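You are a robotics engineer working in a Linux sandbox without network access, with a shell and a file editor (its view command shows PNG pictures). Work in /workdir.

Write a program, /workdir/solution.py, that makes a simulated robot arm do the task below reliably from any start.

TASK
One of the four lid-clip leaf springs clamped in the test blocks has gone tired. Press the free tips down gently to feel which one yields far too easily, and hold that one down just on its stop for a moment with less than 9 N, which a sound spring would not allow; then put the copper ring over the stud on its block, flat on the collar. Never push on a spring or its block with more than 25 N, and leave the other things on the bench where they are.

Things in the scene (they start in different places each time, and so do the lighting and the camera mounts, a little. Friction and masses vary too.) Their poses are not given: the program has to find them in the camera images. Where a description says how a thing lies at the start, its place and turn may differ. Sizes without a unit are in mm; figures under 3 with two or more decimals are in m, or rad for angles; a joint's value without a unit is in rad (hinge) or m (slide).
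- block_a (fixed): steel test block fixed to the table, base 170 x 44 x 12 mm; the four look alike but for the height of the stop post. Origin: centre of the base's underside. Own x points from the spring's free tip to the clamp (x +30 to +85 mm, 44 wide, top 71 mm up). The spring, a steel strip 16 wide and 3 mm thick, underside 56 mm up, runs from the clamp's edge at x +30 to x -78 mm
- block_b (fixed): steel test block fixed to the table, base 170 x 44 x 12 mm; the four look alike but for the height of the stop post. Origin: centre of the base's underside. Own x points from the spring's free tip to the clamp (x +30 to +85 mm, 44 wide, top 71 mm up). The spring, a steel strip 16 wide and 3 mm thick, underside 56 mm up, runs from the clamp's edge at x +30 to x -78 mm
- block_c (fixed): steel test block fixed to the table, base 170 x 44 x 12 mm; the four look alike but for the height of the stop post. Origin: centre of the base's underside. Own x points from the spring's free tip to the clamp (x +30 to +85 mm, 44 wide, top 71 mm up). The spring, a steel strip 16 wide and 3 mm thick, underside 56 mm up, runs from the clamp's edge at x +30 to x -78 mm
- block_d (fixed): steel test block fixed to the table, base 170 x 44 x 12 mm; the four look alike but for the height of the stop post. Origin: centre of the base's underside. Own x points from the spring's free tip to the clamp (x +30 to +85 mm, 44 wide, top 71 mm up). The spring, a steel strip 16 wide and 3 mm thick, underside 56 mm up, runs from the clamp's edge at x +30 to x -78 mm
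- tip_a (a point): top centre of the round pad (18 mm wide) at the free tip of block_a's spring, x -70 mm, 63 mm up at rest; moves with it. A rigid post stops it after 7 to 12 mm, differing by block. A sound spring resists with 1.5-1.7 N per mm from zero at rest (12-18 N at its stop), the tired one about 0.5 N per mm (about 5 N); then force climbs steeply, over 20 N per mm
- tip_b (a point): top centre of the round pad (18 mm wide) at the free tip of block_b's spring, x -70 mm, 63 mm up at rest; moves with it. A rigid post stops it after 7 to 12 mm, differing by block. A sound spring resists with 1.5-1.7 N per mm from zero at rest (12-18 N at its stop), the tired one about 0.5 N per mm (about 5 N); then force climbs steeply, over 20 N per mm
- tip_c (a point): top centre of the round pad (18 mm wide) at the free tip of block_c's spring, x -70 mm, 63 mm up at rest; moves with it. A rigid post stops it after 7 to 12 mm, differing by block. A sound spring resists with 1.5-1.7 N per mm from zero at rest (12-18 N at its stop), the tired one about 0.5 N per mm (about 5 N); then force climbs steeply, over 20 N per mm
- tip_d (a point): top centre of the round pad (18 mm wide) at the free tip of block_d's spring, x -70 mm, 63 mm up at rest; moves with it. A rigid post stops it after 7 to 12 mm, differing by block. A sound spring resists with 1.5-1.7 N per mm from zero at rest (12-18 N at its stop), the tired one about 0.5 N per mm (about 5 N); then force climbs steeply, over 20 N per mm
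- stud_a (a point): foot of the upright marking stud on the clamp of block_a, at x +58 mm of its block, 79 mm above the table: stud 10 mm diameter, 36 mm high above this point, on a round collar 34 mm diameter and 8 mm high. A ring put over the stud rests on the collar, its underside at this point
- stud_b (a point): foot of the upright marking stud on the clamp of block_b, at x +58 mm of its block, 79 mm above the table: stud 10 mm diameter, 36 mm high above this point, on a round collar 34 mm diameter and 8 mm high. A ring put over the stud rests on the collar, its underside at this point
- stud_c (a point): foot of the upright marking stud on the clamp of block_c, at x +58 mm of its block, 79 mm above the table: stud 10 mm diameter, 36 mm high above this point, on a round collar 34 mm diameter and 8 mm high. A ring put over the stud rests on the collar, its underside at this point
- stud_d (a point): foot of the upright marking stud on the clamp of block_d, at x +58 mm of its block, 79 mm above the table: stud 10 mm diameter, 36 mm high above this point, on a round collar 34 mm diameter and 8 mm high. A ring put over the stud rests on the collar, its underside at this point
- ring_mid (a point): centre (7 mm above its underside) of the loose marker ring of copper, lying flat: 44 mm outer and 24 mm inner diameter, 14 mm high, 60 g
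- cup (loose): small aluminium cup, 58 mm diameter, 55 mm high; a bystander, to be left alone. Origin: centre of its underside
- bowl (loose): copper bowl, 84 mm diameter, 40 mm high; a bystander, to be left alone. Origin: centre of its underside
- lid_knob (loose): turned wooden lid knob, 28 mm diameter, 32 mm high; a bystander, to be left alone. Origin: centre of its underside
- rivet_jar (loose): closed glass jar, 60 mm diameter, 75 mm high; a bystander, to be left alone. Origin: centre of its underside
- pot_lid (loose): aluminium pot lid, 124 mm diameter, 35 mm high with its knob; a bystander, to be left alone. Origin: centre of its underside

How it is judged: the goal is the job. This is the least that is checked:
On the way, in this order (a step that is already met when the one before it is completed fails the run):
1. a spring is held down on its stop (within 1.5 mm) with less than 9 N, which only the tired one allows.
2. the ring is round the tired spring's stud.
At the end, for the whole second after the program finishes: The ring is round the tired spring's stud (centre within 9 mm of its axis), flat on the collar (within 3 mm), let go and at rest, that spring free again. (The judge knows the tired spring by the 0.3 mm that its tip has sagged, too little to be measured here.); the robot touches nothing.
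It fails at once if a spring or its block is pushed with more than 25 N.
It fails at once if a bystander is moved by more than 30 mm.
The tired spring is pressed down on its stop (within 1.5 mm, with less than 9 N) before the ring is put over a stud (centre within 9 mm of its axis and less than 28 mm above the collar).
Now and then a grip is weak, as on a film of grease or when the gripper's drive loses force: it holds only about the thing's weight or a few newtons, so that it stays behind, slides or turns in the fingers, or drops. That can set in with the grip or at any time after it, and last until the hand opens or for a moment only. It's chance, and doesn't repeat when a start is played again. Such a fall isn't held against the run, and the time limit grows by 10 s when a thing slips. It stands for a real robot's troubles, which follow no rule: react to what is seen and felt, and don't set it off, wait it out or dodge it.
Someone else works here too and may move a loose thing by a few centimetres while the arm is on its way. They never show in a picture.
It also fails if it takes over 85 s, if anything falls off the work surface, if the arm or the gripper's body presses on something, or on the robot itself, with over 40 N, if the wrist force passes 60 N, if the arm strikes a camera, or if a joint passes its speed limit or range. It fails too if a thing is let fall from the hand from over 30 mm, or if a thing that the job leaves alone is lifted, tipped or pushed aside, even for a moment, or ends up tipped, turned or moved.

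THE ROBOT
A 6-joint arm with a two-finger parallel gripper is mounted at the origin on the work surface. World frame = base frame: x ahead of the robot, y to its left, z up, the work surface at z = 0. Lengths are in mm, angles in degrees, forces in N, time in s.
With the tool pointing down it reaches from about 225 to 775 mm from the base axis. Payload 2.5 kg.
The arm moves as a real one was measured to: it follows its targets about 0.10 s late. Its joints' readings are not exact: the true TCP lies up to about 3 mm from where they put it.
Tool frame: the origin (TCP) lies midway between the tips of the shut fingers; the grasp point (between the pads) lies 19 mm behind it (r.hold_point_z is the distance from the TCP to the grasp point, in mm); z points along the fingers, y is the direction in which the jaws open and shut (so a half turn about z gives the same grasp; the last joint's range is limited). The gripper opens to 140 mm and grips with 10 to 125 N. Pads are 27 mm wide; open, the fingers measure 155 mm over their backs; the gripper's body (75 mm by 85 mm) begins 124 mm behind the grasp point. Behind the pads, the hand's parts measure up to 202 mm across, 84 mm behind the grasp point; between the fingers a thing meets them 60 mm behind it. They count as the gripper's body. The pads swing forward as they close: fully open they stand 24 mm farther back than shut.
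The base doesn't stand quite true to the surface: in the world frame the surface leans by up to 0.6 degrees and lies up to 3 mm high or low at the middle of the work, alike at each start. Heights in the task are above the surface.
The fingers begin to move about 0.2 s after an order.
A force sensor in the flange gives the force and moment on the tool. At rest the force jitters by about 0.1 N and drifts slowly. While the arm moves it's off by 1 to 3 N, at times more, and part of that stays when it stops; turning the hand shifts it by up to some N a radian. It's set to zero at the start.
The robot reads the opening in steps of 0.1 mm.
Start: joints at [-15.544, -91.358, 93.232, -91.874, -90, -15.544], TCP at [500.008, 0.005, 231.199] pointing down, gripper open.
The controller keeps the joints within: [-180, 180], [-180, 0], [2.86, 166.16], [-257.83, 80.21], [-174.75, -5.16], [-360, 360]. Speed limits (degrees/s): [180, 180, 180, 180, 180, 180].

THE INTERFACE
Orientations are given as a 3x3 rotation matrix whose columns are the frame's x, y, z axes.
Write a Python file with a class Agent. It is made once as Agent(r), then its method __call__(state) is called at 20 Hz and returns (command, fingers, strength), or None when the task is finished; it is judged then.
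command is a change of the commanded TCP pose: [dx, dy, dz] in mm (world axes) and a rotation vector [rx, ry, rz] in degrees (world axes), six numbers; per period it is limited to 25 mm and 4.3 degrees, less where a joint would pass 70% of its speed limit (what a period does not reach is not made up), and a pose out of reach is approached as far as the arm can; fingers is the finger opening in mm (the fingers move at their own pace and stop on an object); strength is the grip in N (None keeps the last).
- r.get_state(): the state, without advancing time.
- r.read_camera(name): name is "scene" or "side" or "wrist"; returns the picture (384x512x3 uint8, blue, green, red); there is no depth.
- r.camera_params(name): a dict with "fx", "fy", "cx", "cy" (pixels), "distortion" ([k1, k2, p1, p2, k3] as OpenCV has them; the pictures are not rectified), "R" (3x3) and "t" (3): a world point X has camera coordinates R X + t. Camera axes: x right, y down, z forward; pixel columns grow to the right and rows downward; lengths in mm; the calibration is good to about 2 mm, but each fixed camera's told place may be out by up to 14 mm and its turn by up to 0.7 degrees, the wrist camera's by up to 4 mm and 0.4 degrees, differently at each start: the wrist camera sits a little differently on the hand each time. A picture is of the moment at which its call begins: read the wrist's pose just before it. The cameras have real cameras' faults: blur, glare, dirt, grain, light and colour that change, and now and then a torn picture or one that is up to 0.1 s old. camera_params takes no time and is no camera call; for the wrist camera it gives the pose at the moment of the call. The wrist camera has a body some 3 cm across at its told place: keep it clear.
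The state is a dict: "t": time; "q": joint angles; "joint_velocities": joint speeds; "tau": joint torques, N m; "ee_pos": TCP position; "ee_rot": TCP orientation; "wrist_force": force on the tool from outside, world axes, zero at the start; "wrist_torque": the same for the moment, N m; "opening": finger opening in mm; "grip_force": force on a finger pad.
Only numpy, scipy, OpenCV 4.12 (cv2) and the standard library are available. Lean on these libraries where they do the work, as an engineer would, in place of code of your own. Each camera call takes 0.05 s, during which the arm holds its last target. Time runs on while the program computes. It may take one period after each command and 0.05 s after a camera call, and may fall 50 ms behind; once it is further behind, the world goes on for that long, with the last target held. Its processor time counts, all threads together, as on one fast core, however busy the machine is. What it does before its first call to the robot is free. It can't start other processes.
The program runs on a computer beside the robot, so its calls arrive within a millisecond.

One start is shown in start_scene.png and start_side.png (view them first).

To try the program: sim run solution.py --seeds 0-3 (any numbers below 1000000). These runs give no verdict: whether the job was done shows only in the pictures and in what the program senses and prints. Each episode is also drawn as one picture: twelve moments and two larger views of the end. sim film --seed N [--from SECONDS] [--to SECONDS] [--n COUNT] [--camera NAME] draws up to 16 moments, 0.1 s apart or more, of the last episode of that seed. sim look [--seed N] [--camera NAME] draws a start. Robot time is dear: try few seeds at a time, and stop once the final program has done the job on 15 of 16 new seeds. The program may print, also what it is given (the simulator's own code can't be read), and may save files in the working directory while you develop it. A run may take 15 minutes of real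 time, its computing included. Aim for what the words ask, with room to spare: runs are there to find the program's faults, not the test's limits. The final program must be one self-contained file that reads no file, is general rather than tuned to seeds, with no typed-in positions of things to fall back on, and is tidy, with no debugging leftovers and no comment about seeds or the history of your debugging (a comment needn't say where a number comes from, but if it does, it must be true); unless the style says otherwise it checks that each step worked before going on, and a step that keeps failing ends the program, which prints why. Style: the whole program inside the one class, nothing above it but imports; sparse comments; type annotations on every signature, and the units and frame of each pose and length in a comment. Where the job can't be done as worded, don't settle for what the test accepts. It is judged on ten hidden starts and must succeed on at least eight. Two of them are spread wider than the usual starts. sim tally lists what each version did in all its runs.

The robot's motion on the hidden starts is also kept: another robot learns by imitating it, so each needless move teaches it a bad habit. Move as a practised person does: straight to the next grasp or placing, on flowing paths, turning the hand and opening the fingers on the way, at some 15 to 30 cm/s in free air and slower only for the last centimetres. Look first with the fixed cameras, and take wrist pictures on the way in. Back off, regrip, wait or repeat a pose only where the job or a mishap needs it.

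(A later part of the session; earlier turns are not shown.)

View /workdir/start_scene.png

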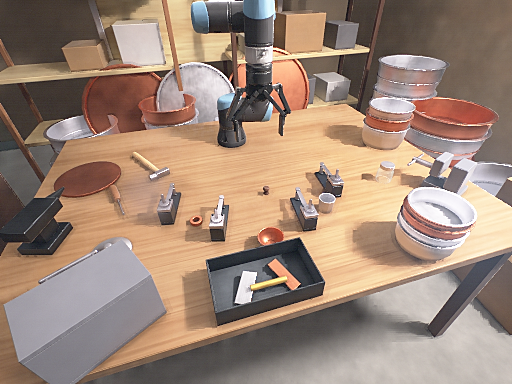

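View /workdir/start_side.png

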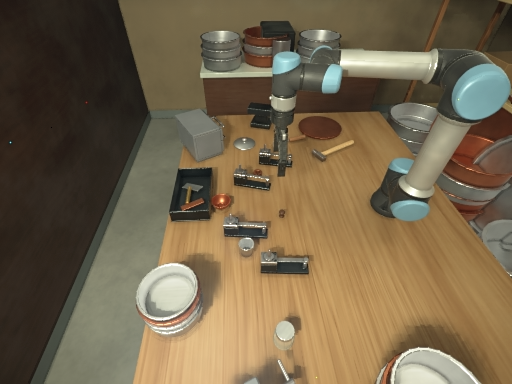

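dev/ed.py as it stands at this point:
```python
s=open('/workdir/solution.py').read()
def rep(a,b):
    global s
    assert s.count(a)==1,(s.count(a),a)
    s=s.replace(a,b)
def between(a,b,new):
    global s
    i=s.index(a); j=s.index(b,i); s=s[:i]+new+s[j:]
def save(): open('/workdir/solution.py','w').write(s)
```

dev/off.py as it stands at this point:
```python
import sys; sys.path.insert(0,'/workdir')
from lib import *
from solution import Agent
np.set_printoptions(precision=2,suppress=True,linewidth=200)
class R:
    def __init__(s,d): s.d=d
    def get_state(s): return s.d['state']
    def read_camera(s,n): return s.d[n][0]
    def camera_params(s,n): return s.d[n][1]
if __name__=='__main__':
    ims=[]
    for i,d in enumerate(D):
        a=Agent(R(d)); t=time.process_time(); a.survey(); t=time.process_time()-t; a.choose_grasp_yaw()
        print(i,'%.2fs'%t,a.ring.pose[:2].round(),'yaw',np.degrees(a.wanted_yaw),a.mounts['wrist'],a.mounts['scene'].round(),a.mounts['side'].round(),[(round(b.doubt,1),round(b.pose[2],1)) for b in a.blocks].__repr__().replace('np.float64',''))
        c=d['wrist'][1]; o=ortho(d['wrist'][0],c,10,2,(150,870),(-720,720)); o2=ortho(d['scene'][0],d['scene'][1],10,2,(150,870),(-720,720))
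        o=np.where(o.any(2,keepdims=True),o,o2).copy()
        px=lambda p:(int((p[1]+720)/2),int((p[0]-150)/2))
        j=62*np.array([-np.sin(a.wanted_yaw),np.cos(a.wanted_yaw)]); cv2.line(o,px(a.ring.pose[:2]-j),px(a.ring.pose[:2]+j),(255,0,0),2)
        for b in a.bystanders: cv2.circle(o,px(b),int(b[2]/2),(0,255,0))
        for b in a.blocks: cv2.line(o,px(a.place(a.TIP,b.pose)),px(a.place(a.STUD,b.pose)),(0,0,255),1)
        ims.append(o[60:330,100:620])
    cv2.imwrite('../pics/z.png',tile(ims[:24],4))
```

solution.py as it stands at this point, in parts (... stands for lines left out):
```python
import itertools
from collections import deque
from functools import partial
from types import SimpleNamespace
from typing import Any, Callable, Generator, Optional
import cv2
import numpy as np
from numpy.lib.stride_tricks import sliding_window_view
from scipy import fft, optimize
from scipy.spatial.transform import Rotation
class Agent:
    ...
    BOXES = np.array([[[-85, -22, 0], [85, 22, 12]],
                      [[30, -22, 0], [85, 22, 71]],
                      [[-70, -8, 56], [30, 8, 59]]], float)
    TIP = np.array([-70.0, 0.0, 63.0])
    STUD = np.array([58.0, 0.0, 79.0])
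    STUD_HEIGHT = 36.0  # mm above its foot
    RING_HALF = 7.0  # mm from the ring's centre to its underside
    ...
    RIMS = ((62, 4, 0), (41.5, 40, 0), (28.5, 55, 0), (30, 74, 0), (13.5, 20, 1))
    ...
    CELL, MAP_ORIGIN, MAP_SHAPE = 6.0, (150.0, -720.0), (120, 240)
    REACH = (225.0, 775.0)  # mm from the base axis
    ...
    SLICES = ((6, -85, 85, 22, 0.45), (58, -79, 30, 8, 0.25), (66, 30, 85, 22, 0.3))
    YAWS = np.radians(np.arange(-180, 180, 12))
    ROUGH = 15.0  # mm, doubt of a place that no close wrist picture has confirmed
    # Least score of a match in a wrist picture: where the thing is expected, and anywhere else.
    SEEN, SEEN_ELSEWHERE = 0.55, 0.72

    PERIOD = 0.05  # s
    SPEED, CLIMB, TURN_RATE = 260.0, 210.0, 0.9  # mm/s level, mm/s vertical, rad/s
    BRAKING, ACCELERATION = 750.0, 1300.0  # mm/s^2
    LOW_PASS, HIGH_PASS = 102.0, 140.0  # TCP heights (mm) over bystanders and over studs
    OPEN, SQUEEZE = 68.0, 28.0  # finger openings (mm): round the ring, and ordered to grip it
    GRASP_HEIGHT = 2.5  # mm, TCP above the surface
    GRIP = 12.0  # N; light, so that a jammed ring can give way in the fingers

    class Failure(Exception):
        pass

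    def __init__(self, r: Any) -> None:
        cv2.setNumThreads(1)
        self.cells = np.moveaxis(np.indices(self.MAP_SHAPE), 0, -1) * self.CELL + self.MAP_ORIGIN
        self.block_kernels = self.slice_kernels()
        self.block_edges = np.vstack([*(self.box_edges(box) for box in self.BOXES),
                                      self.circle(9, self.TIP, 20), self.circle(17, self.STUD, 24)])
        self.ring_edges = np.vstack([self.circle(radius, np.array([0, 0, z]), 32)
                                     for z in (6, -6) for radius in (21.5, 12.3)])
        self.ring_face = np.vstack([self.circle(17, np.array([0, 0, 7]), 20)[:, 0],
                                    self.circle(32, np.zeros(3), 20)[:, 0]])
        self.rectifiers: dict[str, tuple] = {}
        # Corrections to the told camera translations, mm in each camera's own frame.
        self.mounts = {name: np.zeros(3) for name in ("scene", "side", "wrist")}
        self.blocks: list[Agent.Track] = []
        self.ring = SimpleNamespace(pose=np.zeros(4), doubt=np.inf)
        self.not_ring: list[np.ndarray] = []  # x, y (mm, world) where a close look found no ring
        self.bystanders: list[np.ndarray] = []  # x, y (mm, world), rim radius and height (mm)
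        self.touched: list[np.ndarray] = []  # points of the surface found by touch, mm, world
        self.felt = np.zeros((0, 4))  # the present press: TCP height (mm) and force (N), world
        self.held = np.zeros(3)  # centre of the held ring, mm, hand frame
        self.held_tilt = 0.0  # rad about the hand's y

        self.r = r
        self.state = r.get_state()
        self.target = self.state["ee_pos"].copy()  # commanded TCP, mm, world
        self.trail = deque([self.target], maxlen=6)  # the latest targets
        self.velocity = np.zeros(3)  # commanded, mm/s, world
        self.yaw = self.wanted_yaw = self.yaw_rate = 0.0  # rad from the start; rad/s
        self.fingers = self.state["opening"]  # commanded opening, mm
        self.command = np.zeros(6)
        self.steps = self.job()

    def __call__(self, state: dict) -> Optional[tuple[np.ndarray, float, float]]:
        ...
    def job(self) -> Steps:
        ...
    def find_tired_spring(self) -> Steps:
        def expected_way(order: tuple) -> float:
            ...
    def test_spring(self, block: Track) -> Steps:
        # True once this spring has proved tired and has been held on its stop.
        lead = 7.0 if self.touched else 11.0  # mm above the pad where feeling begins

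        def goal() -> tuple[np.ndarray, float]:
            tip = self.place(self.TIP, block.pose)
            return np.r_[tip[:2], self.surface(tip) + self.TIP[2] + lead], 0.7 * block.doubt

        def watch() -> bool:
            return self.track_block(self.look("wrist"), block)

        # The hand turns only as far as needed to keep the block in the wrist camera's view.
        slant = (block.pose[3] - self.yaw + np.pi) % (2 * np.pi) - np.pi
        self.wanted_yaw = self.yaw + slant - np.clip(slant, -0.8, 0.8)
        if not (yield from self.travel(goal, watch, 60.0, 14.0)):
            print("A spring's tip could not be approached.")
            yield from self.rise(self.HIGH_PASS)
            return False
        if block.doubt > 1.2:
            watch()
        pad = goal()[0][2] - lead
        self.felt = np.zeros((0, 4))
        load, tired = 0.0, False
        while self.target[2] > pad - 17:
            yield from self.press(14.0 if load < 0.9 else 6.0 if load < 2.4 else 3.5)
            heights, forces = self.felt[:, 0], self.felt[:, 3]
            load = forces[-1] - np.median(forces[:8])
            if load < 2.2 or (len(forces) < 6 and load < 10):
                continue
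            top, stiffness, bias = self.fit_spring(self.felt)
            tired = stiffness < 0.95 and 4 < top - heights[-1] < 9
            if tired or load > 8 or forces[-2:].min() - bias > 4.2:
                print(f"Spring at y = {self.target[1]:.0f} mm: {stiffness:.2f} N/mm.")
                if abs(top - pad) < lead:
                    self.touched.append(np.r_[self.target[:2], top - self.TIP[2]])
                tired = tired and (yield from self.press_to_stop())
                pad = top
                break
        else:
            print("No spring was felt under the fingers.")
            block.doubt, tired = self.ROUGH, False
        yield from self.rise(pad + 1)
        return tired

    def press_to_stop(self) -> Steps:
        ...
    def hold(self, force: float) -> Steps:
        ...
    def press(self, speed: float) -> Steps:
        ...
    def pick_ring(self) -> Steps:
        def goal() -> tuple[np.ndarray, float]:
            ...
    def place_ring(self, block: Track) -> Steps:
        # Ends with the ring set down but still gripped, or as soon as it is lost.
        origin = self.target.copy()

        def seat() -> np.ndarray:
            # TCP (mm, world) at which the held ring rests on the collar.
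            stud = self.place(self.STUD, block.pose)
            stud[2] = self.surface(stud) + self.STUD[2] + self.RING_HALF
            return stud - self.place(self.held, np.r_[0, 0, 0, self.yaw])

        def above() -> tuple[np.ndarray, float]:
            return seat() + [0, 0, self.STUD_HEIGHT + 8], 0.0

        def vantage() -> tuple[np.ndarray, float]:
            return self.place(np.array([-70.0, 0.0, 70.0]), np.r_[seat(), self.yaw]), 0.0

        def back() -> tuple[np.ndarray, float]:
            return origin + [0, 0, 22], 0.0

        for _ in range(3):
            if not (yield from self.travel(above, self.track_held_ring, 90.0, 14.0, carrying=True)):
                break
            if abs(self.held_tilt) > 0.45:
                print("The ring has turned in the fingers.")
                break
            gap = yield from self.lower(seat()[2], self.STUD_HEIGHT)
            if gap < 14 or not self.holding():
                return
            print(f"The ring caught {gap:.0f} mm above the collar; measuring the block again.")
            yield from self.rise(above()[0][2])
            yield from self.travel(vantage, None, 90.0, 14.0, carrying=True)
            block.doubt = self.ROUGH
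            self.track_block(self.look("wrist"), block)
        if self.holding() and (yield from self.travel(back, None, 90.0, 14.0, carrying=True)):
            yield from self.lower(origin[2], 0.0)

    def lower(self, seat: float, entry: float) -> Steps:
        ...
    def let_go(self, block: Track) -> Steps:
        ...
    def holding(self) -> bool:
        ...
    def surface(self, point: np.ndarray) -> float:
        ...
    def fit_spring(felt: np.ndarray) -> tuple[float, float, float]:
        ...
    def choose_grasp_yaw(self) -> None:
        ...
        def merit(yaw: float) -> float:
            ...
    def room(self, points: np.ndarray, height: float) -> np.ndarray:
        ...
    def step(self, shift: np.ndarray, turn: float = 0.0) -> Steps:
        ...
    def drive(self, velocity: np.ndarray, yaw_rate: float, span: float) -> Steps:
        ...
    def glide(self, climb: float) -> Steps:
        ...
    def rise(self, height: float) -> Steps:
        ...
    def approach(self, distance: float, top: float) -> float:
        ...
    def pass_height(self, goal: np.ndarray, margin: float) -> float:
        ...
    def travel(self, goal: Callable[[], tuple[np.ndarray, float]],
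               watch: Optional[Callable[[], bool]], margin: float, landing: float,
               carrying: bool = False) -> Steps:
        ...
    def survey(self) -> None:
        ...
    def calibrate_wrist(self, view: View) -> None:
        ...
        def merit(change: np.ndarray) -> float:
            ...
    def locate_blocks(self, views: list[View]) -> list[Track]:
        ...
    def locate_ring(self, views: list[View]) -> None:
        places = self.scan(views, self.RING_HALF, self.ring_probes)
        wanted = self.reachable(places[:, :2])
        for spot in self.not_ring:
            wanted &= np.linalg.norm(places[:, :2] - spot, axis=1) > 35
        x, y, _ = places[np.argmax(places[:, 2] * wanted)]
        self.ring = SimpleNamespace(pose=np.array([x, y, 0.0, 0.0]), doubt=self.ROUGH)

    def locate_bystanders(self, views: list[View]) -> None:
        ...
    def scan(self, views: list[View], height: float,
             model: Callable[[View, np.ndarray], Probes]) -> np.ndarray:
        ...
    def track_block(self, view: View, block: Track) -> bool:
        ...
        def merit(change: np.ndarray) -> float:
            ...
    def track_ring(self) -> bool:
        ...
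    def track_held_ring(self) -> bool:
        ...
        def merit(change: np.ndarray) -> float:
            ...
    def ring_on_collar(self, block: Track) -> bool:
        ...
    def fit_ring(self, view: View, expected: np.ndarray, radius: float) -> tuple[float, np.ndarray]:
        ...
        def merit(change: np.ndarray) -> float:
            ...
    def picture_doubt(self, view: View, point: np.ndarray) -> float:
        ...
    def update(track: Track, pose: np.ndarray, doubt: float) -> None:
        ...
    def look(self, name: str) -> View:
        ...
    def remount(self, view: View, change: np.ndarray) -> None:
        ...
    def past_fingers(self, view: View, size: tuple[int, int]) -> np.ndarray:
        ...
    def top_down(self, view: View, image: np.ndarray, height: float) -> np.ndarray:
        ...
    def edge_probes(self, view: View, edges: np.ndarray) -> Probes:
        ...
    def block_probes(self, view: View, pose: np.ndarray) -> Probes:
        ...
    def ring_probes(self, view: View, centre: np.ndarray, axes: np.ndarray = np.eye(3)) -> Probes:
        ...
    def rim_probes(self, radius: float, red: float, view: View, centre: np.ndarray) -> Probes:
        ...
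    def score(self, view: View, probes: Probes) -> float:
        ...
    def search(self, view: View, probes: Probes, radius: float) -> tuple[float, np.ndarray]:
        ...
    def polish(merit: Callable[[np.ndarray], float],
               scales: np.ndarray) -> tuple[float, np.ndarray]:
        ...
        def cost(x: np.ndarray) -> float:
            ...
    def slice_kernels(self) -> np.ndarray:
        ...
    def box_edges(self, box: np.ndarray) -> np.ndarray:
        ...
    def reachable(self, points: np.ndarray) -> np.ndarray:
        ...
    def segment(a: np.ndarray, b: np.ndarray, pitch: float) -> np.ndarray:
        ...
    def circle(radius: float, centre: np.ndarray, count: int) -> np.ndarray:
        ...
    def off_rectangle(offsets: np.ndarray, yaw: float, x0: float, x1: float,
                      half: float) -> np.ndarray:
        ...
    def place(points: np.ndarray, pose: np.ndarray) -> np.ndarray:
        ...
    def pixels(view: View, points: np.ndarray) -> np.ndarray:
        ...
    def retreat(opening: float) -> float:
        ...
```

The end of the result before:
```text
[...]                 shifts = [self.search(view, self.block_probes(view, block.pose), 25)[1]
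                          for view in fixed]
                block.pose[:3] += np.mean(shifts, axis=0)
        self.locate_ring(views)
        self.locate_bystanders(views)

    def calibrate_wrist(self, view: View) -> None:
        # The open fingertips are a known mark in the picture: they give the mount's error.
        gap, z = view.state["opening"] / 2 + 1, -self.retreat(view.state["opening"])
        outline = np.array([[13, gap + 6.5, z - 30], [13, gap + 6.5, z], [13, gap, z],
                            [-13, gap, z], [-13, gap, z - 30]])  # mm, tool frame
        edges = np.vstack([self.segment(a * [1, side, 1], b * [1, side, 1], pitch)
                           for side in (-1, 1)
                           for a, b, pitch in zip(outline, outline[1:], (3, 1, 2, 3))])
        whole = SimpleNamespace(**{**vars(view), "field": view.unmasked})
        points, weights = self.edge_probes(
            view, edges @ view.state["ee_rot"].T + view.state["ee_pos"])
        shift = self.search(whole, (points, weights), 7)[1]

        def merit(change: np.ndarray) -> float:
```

```bash
cd /workdir/dev; python3 - <<'E'
from ed import *
rep("""        if self.holding() and (yield from self.travel(back, None, 90.0, 14.0, carrying=True)):
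            yield from self.lower(origin[2], 0.0)
""","""        if (yield from self.travel(back, None, 90.0, 14.0, carrying=True)):
            yield from self.lower(origin[2], 0.0)
        elif self.holding():
            raise self.Failure("the ring could not be set down for a new grip")
""")
between("        wanted = self.reachable(places","        self.ring = SimpleNamespace(pose=np.array([x, y","""        doubtful = self.room(places[:, :2], 0) < 5
        for spot in self.not_ring:
            doubtful |= np.linalg.norm(places[:, :2] - spot, axis=1) < 35
        support = places[:, 2] * np.where(doubtful, 0.3, 1.0) * self.reachable(places[:, :2])
        x, y, _ = places[support.argmax()]
""")
rep("GRASP_HEIGHT = 2.5","GRASP_HEIGHT = 3.0")
rep("""        self.block_edges = np.vstack([*""","""        # Model points in mm: in the block frame, and about the ring's centre.
        self.block_edges = np.vstack([*""")
rep("""        origin = self.target.copy()
""","""        origin = self.target.copy()  # TCP where the ring was picked up, mm, world
""")
rep("""        pad = goal()[0][2] - lead
""","""        pad = goal()[0][2] - lead  # height of the pad, mm, world
""")
rep("""        def above() -> tuple""","""        # Goals for travel: over the stud, back from it for a clear view, over the ring's old place.
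        def above() -> tuple""")
rep("# TCP heights (mm) over bystanders and over studs","# mm, TCP above the surface: over bystanders, over studs")
save()
E
python3 off.py | cut -c1-40; cd ..; awk 'length>100' solution.py; sed -n '472,$p' solution.py; sim run solution.py --seeds 100-107
```

```text
0 2.76s [619. 204.] yaw 0.0 [ 0.5   3.16
1 2.60s [624. 199.] yaw 0.0 [-2.95  1.9 
2 2.57s [ 682. -183.] yaw 0.0 [0.45 2.68
3 2.50s [627. 254.] yaw 0.0 [-0.36  0.18
4 2.50s [ 621. -222.] yaw -14.9999999999
5 2.69s [619. 350.] yaw 0.0 [ 0.71 -3.06
6 3.47s [ 701. -145.] yaw 0.0 [ 0.97  1.
7 3.81s [541. 267.] yaw 0.0 [-1.11  0.76
8 3.61s [635. 272.] yaw 0.0 [-1.49  1.03
9 3.64s [555. 341.] yaw -40.0 [ 1.51  0.
10 3.82s [ 544. -302.] yaw -14.999999999
11 3.76s [549. 156.] yaw 0.0 [1.38 2.67 
12 3.80s [ 560. -150.] yaw 40.0 [-0.88 -
13 3.65s [ 608. -255.] yaw -20.0 [ 2.   
14 3.43s [ 588. -366.] yaw 0.0 [ 0.51  1
15 3.83s [ 657. -276.] yaw 0.0 [-4.15  0
        shift = self.search(whole, (points, weights), 7)[1]

        def merit(change: np.ndarray) -> float:
            return self.score(whole, (points + shift + change, weights))

        best, change = self.polish(merit, np.array([1.0, 1.0, 2.0]))
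        if best > 1.0 and np.linalg.norm(shift + change) < 9:
            self.remount(view, view.R @ (shift + change))

    def locate_blocks(self, views: list[View]) -> list[Track]:
        # Steel-grey shapes propose places and yaws; the model's edges pick the real ones.
        shape = 0.0
        for view in views:
            cuts = fft.rfft2([self.top_down(view, view.steel, cut[0]) for cut in self.SLICES])
            fits = fft.irfft2((self.block_kernels * cuts).sum(1))
            shape += np.array([cv2.dilate(fit, np.ones((5, 5))) for fit in fits]) / len(views)
        peaks = np.where(self.reachable(self.cells), cv2.blur(shape.max(0), (3, 3)), -1.0)
        found = []
        for _ in range(8):
            i, j = np.unravel_index(peaks.argmax(), peaks.shape)
            rough = np.r_[self.cells[i, j], 0.0, self.YAWS[shape[:, i, j].argmax()]]
            options = []
            for turn in np.radians([-12, -6, 0, 6, 12, 174, 186]):
                pose = rough + [0, 0, 0, turn]
                scores, shifts = zip(*(self.search(view, self.block_probes(view, pose), 32)
                                       for view in views))
                pose[:3] += np.mean(shifts, axis=0)
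                options.append([np.mean(scores) + peaks[i, j], *pose])
            found.append(max(options))
            peaks[self.off_rectangle(self.cells - rough[:2], rough[3], -130, 130, 55) < 0] = -1.0
        return [SimpleNamespace(pose=np.array(pose), doubt=self.ROUGH)
                for score, *pose in sorted(found, reverse=True)[:4] if score > 0.9]

    def locate_ring(self, views: list[View]) -> None:
        places = self.scan(views, self.RING_HALF, self.ring_probes)
        doubtful = self.room(places[:, :2], 0) < 5
        for spot in self.not_ring:
            doubtful |= np.linalg.norm(places[:, :2] - spot, axis=1) < 35
        support = places[:, 2] * np.where(doubtful, 0.3, 1.0) * self.reachable(places[:, :2])
        x, y, _ = places[support.argmax()]
        self.ring = SimpleNamespace(pose=np.array([x, y, 0.0, 0.0]), doubt=self.ROUGH)

    def locate_bystanders(self, views: list[View]) -> None:
        # The clearest rim is settled first, and no other thing can stand in its place.
        places = np.vstack([
            np.insert(self.scan(views, height, partial(self.rim_probes, radius, red)), 2,
                      [[radius], [height]], axis=1) for radius, height, red in self.RIMS])
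        off_ring = np.linalg.norm(places[:, :2] - self.ring.pose[:2], axis=1) > places[:, 2] + 18
        in_reach = np.linalg.norm(places[:, :2], axis=1) < self.REACH[1] + places[:, 2]
        places = places[off_ring & in_reach]
        while len(places := places[(self.room(places[:, :2], 0) > 0.7 * places[:, 2])
                                   & (places[:, 4] > 0.6)]):
            self.bystanders.append(places[places[:, 4].argmax(), :4])
            places = places[places[:, 3] != self.bystanders[-1][3]]

    def scan(self, views: list[View], height: float,
             model: Callable[[View, np.ndarray], Probes]) -> np.ndarray:
        # Likely places of a round thing height mm above the bench: x, y (mm, world) and how
        # strongly the views together support each.
        hits = []
        for (number, view), cell in itertools.product(
                enumerate(views), self.cells[14::14, 1::14].reshape(-1, 2)):
            centre = np.r_[cell, self.surface(cell) + height]
            off_picture = np.abs(self.pixels(view, centre) - view.K[:2, 2]) - view.K[:2, 2]
            if np.linalg.norm(cell) < self.REACH[1] + 50 and off_picture.max() < 30:
                score, shift = self.search(view, model(view, centre), 7.2 * self.CELL)
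                hits.append([*(centre + shift)[:2], number, max(score - 0.5, 1e-3)])
        spots, numbers, scores = np.split(np.array(hits), [2, 3], axis=1)
        agree = (np.linalg.norm(spots[:, None] - spots, axis=2) < 22) * scores.T
        support = sum((agree * (numbers.T == number)).max(1) for number in range(len(views)))
        return np.c_[agree @ spots / agree.sum(1, keepdims=True), support]

    def track_block(self, view: View, block: Track) -> bool:
        start = np.r_[block.pose[:2], self.surface(block.pose), block.pose[3]]
        options = []
        for turn in np.radians([-6, -3, 0, 3, 6] if block.doubt > 4 else [0]):
            pose = start + [0, 0, 0, turn]
            score, shift = self.search(view, self.block_probes(view, pose), 14 + 1.3 * block.doubt)
            options.append([score, *pose + np.r_[shift, 0]])
        rough = np.array(max(options)[1:])
        points, weights = self.block_probes(view, rough)

        def merit(change: np.ndarray) -> float:
            moved = self.place(points - rough[:3], change) + rough[:3]
            return self.score(view, (moved, weights)) - 0.001 * change[2] ** 2

        best, change = self.polish(merit, np.array([1.5, 1.0, 3.0, 0.02]))
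        if best > self.SEEN:
            doubt = self.picture_doubt(view, rough) / min(best, 1.0) ** 2
            self.update(block, rough + change, doubt)
        return best > self.SEEN

    def track_ring(self) -> bool:
        view = self.look("wrist")
        expected = np.r_[self.ring.pose[:2], self.surface(self.ring.pose) + self.RING_HALF]
        score, centre = self.fit_ring(view, expected, 75)
        shifted = np.linalg.norm(centre - expected)
        if score < (self.SEEN if shifted < 6 else self.SEEN_ELSEWHERE):
            self.ring.doubt = min(self.ring.doubt + 2.5, self.ROUGH)
            return False
        doubt = self.picture_doubt(view, centre)
        if shifted > 2 + 3 * np.hypot(doubt, self.ring.doubt):
            self.ring.doubt = shifted
        self.update(self.ring, np.r_[centre[:2], 0.0, 0.0], doubt)
        if shifted > 10 or self.ring.doubt > 2.5:
            self.choose_grasp_yaw()
        return True

    def track_held_ring(self) -> bool:
        view = self.look("wrist")
        axes = view.state["ee_rot"] * [1, -1, -1]
        expected = view.state["ee_pos"] + axes @ self.held
        options = []
        for tilt in (-0.9, -0.45, 0.0, 0.45, 0.9):
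            turned = axes @ Rotation.from_euler("y", tilt).as_matrix()
            score, shift = self.search(view, self.ring_probes(view, expected, turned), 14)
            options.append([score - 0.15 * abs(tilt), tilt, *expected + shift])
        _, tilt, *centre = max(options)
        points, weights = self.ring_probes(
            view, np.array(centre), axes @ Rotation.from_euler("y", tilt).as_matrix())

        def merit(change: np.ndarray) -> float:
            turn = cv2.Rodrigues(axes[:, 1] * change[3])[0]
            moved = (points - centre) @ turn.T + centre + axes @ change[:3]
            return self.score(view, (moved, weights)) - 0.002 * change[2] ** 2

        best, change = self.polish(merit, np.array([1.0, 1.0, 2.0, 0.1]))
        if best > self.SEEN:
            offset = (centre - expected) @ axes + change[:3]
            self.held = self.held + offset * [0.7, 0.7, 0.0]
            self.held_tilt = tilt + change[3]
        return best > self.SEEN

    def ring_on_collar(self, block: Track) -> bool:
        seat = self.place(self.STUD, block.pose)
        seat[2] = self.surface(seat) + self.STUD[2] + self.RING_HALF
        if np.linalg.norm((seat - self.target)[:2]) > 60:
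            return False
        for _ in range(3):
            score, centre = self.fit_ring(self.look("wrist"), seat, 12)
            if score > self.SEEN_ELSEWHERE and np.linalg.norm(centre - seat) < 8.5:
                return True
        return False

    def fit_ring(self, view: View, expected: np.ndarray, radius: float) -> tuple[float, np.ndarray]:
        # Score and centre of a level ring within radius of expected and at its height (mm, world).
        centre = expected + self.search(view, self.ring_probes(view, expected), radius)[1]
        points, weights = self.ring_probes(view, centre)

        def merit(change: np.ndarray) -> float:
            return self.score(view, (points + np.r_[change, 0.0], weights))

        best, change = self.polish(merit, np.ones(2))
        return best, centre + np.r_[change, 0.0]

    def picture_doubt(self, view: View, point: np.ndarray) -> float:
        # Error (mm) of a wrist fix on point (mm, world): blur and lag, distance, slant.
        away = point[:3] - view.eye
        motion = 0.04 * np.hypot(*view.velocity[:2]) + 0.006 * abs(view.velocity[2])
        place = 0.002 * abs(away[2]) + 0.01 * max(np.hypot(*away[:2]) - 90, 0)
        return 0.5 + motion + 8 * view.yaw_rate + place

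    @staticmethod
    def update(track: Track, pose: np.ndarray, doubt: float) -> None:
        # Blends in a measured pose (mm, rad, world) of the given doubt (mm).
        gain = track.doubt ** 2 / (track.doubt ** 2 + doubt ** 2)
        track.pose = track.pose + gain * (pose - track.pose)
        track.doubt *= np.sqrt(1 - gain)

    # ---------------------------------------------------------------- pictures

    def look(self, name: str) -> View:
        state, camera = self.r.get_state(), self.r.camera_params(name)
        image = self.r.read_camera(name)
        size = image.shape[1::-1]
        K = np.array([[camera["fx"], 0, camera["cx"]], [0, camera["fy"], camera["cy"]], [0, 0, 1]])
        if name not in self.rectifiers:
            self.rectifiers[name] = cv2.initUndistortRectifyMap(
                K, camera["distortion"], None, K, size, cv2.CV_16SC2)
        image = cv2.remap(image, *self.rectifiers[name], cv2.INTER_LINEAR,
                          borderMode=cv2.BORDER_REPLICATE)
        image = cv2.GaussianBlur(image, (5, 5), 0.8)
        view = SimpleNamespace(name=name, state=state, K=K, R=camera["R"], told=camera["t"],
                               velocity=self.velocity.copy(), yaw_rate=abs(self.yaw_rate))
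        self.remount(view, np.zeros(3))
        seen = self.past_fingers(view, size) if name == "wrist" else np.ones(size[::-1], np.uint8)

        # Colours count relative to the wood nearby, which takes out light and colour cast.
        logs = np.log(np.arange(256, dtype=np.float32) + 12)
        small = image[::8, ::8].copy()
        small[seen[::8, ::8] == 0] = np.median(small[seen[::8, ::8] > 0], axis=0)
        wood = cv2.LUT(cv2.medianBlur(small, 21 if name == "wrist" else 13), logs)
        warmth = cv2.resize(np.maximum(wood[..., 2] - wood[..., 0], 0.3), size)
        blue, green, red = cv2.split(cv2.LUT(image, logs) - cv2.resize(wood, size))
        view.red = np.clip((red - green) / warmth / 0.35, 0, 1)
        if name != "wrist":
            grey, dark = ((blue - red) / warmth - 0.15) / 0.45, -2 * red - 1.4
            view.steel = np.maximum(grey, dark).clip(0, 1)

        # Edge direction as a doubled angle, so that it doesn't matter which side is brighter.
        opponents = np.array([[0.33, 0.33, 0.33], [-1, 0, 1], [0, -2, 2]]) / np.exp(wood.mean())
        colour = cv2.transform(image.astype(np.float32), opponents)
        dx, dy = cv2.Sobel(colour, -1, 1, 0, scale=1 / 8), cv2.Sobel(colour, -1, 0, 1, scale=1 / 8)
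        xx, yy, xy = (cv2.transform(m, np.ones((1, 3))) for m in (dx * dx, dy * dy, dx * dy))
        energy = cv2.blur(xx + yy, (7, 7)) + 0.018 ** 2
        view.unmasked = cv2.merge([(yy - xx) / energy, -2 * xy / energy, view.red])
        view.field = cv2.copyTo(view.unmasked, seen)
        return view

    def remount(self, view: View, change: np.ndarray) -> None:
        # change: mm, camera frame. P projects world mm to pixels; eye is the lens, mm, world.
        self.mounts[view.name] = self.mounts[view.name] + change
        translation = view.told + self.mounts[view.name]
        view.P, view.eye = view.K @ np.c_[view.R, translation], -view.R.T @ translation

    def past_fingers(self, view: View, size: tuple[int, int]) -> np.ndarray:
        gap, z = view.state["opening"] / 2, -self.retreat(view.state["opening"])
        # Pad and linkage as cross-sections: half width in x, y from, y to, z (mm, tool frame).
        parts = ([(14, gap + 1, gap + 8, z), (14, gap + 1, gap + 10, z - 65)],
                 [(14, gap + 2, gap + 20, z - 54), (14, gap, gap + 36, z - 80),
                  (21, 0.4 * gap, 56 + 0.3 * gap, -140)])
        seen = np.ones(size[::-1], np.uint8)
        for side, part in itertools.product((-1, 1), parts):
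            corners = np.array([[x, side * y, depth] for half, *ys, depth in part
                                for x in (-half, half) for y in ys])
            outline = self.pixels(view, corners @ view.state["ee_rot"].T + view.state["ee_pos"])
            cv2.fillConvexPoly(seen, cv2.convexHull(outline.astype(np.int32)), 0)
        return cv2.erode(seen, np.ones((7, 7)))

    def top_down(self, view: View, image: np.ndarray, height: float) -> np.ndarray:
        # The picture laid on the bench map at height (mm, world).
        x, y = self.MAP_ORIGIN
        warp = view.P @ np.array([[0, self.CELL, x], [self.CELL, 0, y], [0, 0, height], [0, 0, 1]])
        return cv2.warpPerspective(image, warp, self.MAP_SHAPE[::-1],
                                   flags=cv2.INTER_LINEAR | cv2.WARP_INVERSE_MAP)

    def edge_probes(self, view: View, edges: np.ndarray) -> Probes:
        # edges: pairs of close points along the model's edges, mm, world.
        along = np.diff(self.pixels(view, edges), axis=1)[:, 0]
        doubled = 2 * np.arctan2(along[:, 1], along[:, 0])
        return edges.mean(1), np.c_[np.cos(doubled), np.sin(doubled), 0 * doubled] / len(edges)

    def block_probes(self, view: View, pose: np.ndarray) -> Probes:
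        eye = self.place(view.eye - pose[:3], np.r_[0, 0, 0, -pose[3]])  # mm, block frame
        points = self.block_edges[:, 0]
        faces = self.BOXES[:, :, None] + np.array([0.3, -0.3])[:, None, None]
        cuts = (faces - points) / (eye - points + 1e-6)
        hidden = (np.maximum(cuts.min(1).max(-1), 0) < cuts.max(1).min(-1)).any(0)
        return self.edge_probes(view, self.place(self.block_edges[~hidden], pose))

    def ring_probes(self, view: View, centre: np.ndarray, axes: np.ndarray = np.eye(3)) -> Probes:
        # centre: mm, world; axes: the ring's orientation in the world frame.
        facing = self.ring_edges[:, 0, :2] @ ((view.eye - centre) @ axes)[:2] > 0
        shown = np.r_[np.ones(64, bool), facing[64:96], ~facing[96:]]
        points, weights = self.edge_probes(view, self.ring_edges[shown] @ axes.T + centre)
        red = 0.3 if view.name == "wrist" else 1.0
        copper = np.outer(np.repeat([1.0, -1.5], 20), [0, 0, red / 20])
        return np.vstack([points, self.ring_face @ axes.T + centre]), np.vstack([weights, copper])

    def rim_probes(self, radius: float, red: float, view: View, centre: np.ndarray) -> Probes:
        # radius: mm; centre: mm, world.
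        points, weights = self.edge_probes(view, self.circle(radius, centre, 32))
        face = centre + (points[::4] - centre) * np.array([0.5, 1.8])[:, None, None]
        tint = np.outer(np.repeat([1, -1], 8), [0, 0, red / 8])
        return np.vstack([points, *face]), np.vstack([weights, tint])

    def score(self, view: View, probes: Probes) -> float:
        spots = self.pixels(view, probes[0])[None].astype(np.float32)
        return float((cv2.remap(view.field, spots, None, cv2.INTER_LINEAR)[0] * probes[1]).sum())

    def search(self, view: View, probes: Probes, radius: float) -> tuple[float, np.ndarray]:
        # Best score and level shift (mm, world) of the probes within about radius mm.
        points, weights = probes
        middle = points.mean(0)
        stride = 2 if view.name == "wrist" else 1
        reach = stride * int(radius * view.K[0, 0] / (view.P[2] @ np.r_[middle, 1]) / stride + 1)
        spots = np.round(self.pixels(view, points)).astype(int).clip(-400, 900)
        low = spots.min(0)
        patch = cv2.warpAffine(view.field, np.c_[np.eye(2), reach - low],
                               tuple(spots.max(0) - low + 1 + 2 * reach), flags=cv2.INTER_NEAREST)
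        planes = np.array(cv2.split(cv2.blur(patch, (3, 3)) if stride > 1 else patch))
        windows = sliding_window_view(planes, (2 * reach + 1,) * 2, (1, 2))[..., ::stride, ::stride]
        probe, channel = np.nonzero(weights)
        column, row = (spots - low)[probe].T
        scores = np.tensordot(np.float32(weights[probe, channel]), windows[channel, row, column], 1)
        _, best, _, where = cv2.minMaxLoc(scores)
        pixel = self.pixels(view, middle) + stride * np.array(where) - reach
        ray = np.linalg.solve(view.P[:, :3], np.r_[pixel, 1])
        return best, view.eye + ray * (middle[2] - view.eye[2]) / ray[2] - middle

    @staticmethod
    def polish(merit: Callable[[np.ndarray], float],
               scales: np.ndarray) -> tuple[float, np.ndarray]:
        # Best merit and the change that gives it; scales: a small step of each variable (mm, rad).
        def cost(x: np.ndarray) -> float:
            return -merit(x * scales)

        n = len(scales)
        simplex = np.vstack([np.zeros(n), np.eye(n)]) - 1 / (n + 1)
        result = optimize.minimize(cost, np.zeros(n), method="Nelder-Mead", options={
            "initial_simplex": simplex, "xatol": 0.1, "fatol": 0.01, "maxfev": 30 * n})
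        return -result.fun, result.x * scales

    # ---------------------------------------------------------------- geometry

    def slice_kernels(self) -> np.ndarray:
        offsets = np.stack(np.meshgrid(*(fft.fftfreq(n) * n * self.CELL for n in self.MAP_SHAPE),
                                       indexing="ij"), -1)
        kernels = []
        for yaw, (_, x0, x1, half, weight) in itertools.product(self.YAWS, self.SLICES):
            outside = self.off_rectangle(offsets, yaw, x0, x1, half) / self.CELL
            inner = np.clip(0.5 - outside, 0, 1)
            rim = np.clip(3.5 - outside, 0, 1) - inner
            kernels.append(weight * (inner / inner.sum() - rim / rim.sum()))
        return fft.rfft2(np.float32(kernels).reshape(len(self.YAWS), -1, *self.MAP_SHAPE)).conj()

    def box_edges(self, box: np.ndarray) -> np.ndarray:
        # Edge pieces (mm, block frame); the short crosswise ones get more, to fix the block's x.
        corners = np.array(list(itertools.product(*box.T)))
        return np.vstack([self.segment(a, b, 3 if a[1] != b[1] else 6)
                          for a, b in itertools.combinations(corners, 2)
                          if np.count_nonzero(a - b) == 1 and np.linalg.norm(a - b) > 20])

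    def reachable(self, points: np.ndarray) -> np.ndarray:
        # points: x, y in mm, world.
        radius = np.linalg.norm(points, axis=-1)
        return (self.REACH[0] < radius) & (radius < self.REACH[1])

    @staticmethod
    def segment(a: np.ndarray, b: np.ndarray, pitch: float) -> np.ndarray:
        # Edge pieces about pitch mm apart from a to b (mm, in their frame).
        count = max(int(np.linalg.norm(b - a) / pitch), 1)
        return a + ((np.arange(count)[:, None] + [0.45, 0.55]) / count)[..., None] * (b - a)

    @staticmethod
    def circle(radius: float, centre: np.ndarray, count: int) -> np.ndarray:
        # Edge pieces of a level circle (mm, in the centre's frame).
        angles = np.arange(count)[:, None] * 2 * np.pi / count + [-0.02, 0.02]
        return centre + radius * np.stack([np.cos(angles), np.sin(angles), 0 * angles], -1)

    @staticmethod
    def off_rectangle(offsets: np.ndarray, yaw: float, x0: float, x1: float,
                      half: float) -> np.ndarray:
        # How far (mm) offsets (mm, world axes) lie outside a rectangle in a frame turned by yaw.
        along, across = offsets @ [np.cos(yaw), np.sin(yaw)], offsets @ [-np.sin(yaw), np.cos(yaw)]
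        return np.maximum(np.maximum(x0 - along, along - x1), np.abs(across) - half)

    @staticmethod
    def place(points: np.ndarray, pose: np.ndarray) -> np.ndarray:
        # Points (mm) from the frame at pose into the world frame.
        cos, sin = np.cos(pose[3]), np.sin(pose[3])
        return points @ np.array([[cos, sin, 0], [-sin, cos, 0], [0, 0, 1]]) + pose[:3]

    @staticmethod
    def pixels(view: View, points: np.ndarray) -> np.ndarray:
        # points: mm, world.
        projected = points @ view.P[:, :3].T + view.P[:, 3]
        return projected[..., :2] / projected[..., 2:]

    @staticmethod
    def retreat(opening: float) -> float:
        # How far (mm) the fingertips stand behind the TCP at an opening (mm).
        return 100 * (0.9988 - np.sqrt(1 - (opening / 200 - 0.049) ** 2))
seed 100: ran (21.8 s, 0.55 s of it while the program computed)
  peaks (forces smoothed over 0.04 s; joint_speed as a share of its limit): {'wrist_N': 7.06, 'joint_speed': 0.2}
  printed:
    Spring at y = 146 mm: 1.56 N/mm.
    Spring at y = 319 mm: 0.53 N/mm.
    Held on its stop, 9.6 mm down, with 6.5 N.
    Done: the ring lies on the tired spring's collar.
seed 101: ran (15.91 s, 0.56 s of it while the program computed)
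  peaks (forces smoothed over 0.04 s; joint_speed as a share of its limit): {'wrist_N': 6.55, 'joint_speed': 0.24}
  printed:
    Spring at y = 76 mm: 0.56 N/mm.
    Held on its stop, 9.5 mm down, with 6.6 N.
    Done: the ring lies on the tired spring's collar.
seed 102: ran (28.79 s, 0.49 s of it while the program computed)
  peaks (forces smoothed over 0.04 s; joint_speed as a share of its limit): {'wrist_N': 6.61, 'joint_speed': 0.25}; upsets: ['ring was moved 26 mm at 3.5 s']
  printed:
    Spring at y = 84 mm: 1.91 N/mm.
    Spring at y = -234 mm: 1.83 N/mm.
    Spring at y = -376 mm: 1.99 N/mm.
    Spring at y = 402 mm: 0.59 N/mm.
    Held on its stop, 9.3 mm down, with 6.5 N.
    Done: the ring lies on the tired spring's collar.
seed 103: ran (19.11 s, 0.56 s of it while the program computed)
  peaks (forces smoothed over 0.04 s; joint_speed as a share of its limit): {'wrist_N': 6.68, 'joint_speed': 0.25}; upsets: ['ring was moved 18 mm at 1.1 s']
  printed:
    Spring at y = -4 mm: 1.88 N/mm.
    Spring at y = -223 mm: 0.59 N/mm.
    Held on its stop, 9.4 mm down, with 6.6 N.
    Done: the ring lies on the tired spring's collar.
seed 104: ran (17.22 s, 0.72 s of it while the program computed)
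  peaks (forces smoothed over 0.04 s; joint_speed as a share of its limit): {'wrist_N': 6.82, 'joint_speed': 0.2}
  printed:
    Spring at y = 31 mm: 0.65 N/mm.
    Held on its stop, 9.2 mm down, with 6.7 N.
    Done: the ring lies on the tired spring's collar.
seed 105: ran (16.87 s, 0.57 s of it while the program computed)
  peaks (forces smoothed over 0.04 s; joint_speed as a share of its limit): {'wrist_N': 7.27, 'joint_speed': 0.28}; upsets: ['ring was moved 29 mm at 8.3 s']
  printed:
    Spring at y = -25 mm: 0.55 N/mm.
    Held on its stop, 9.2 mm down, with 6.4 N.
    Done: the ring lies on the tired spring's collar.
seed 106: ran (18.06 s, 0.56 s of it while the program computed)
  peaks (forces smoothed over 0.04 s; joint_speed as a share of its limit): {'wrist_N': 7.06, 'joint_speed': 0.26}
  printed:
    Spring at y = 69 mm: 1.94 N/mm.
    Spring at y = -103 mm: 0.34 N/mm.
    Held on its stop, 9.8 mm down, with 6.5 N.
    Done: the ring lies on the tired spring's collar.
seed 107: ran (17.34 s, 0.59 s of it while the program computed)
  peaks (forces smoothed over 0.04 s; joint_speed as a share of its limit): {'wrist_N': 6.85, 'joint_speed': 0.22}
  printed:
    Spring at y = 106 mm: 0.62 N/mm.
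    Held on its stop, 9.2 mm down, with 6.4 N.
    Done: the ring lies on the tired spring's collar.
seed 100 drawn, picture: /workdir/pics/film_48_100.png
seed 101 drawn, picture: /workdir/pics/film_48_101.png
seed 102 drawn, picture: /workdir/pics/film_48_102.png
seed 103 drawn, picture: /workdir/pics/film_48_103.png
seed 104 drawn, picture: /workdir/pics/film_48_104.png
seed 105 drawn, picture: /workdir/pics/film_48_105.png
seed 106 drawn, picture: /workdir/pics/film_48_106.png
seed 107 drawn, picture: /workdir/pics/film_48_107.png
8 run
```

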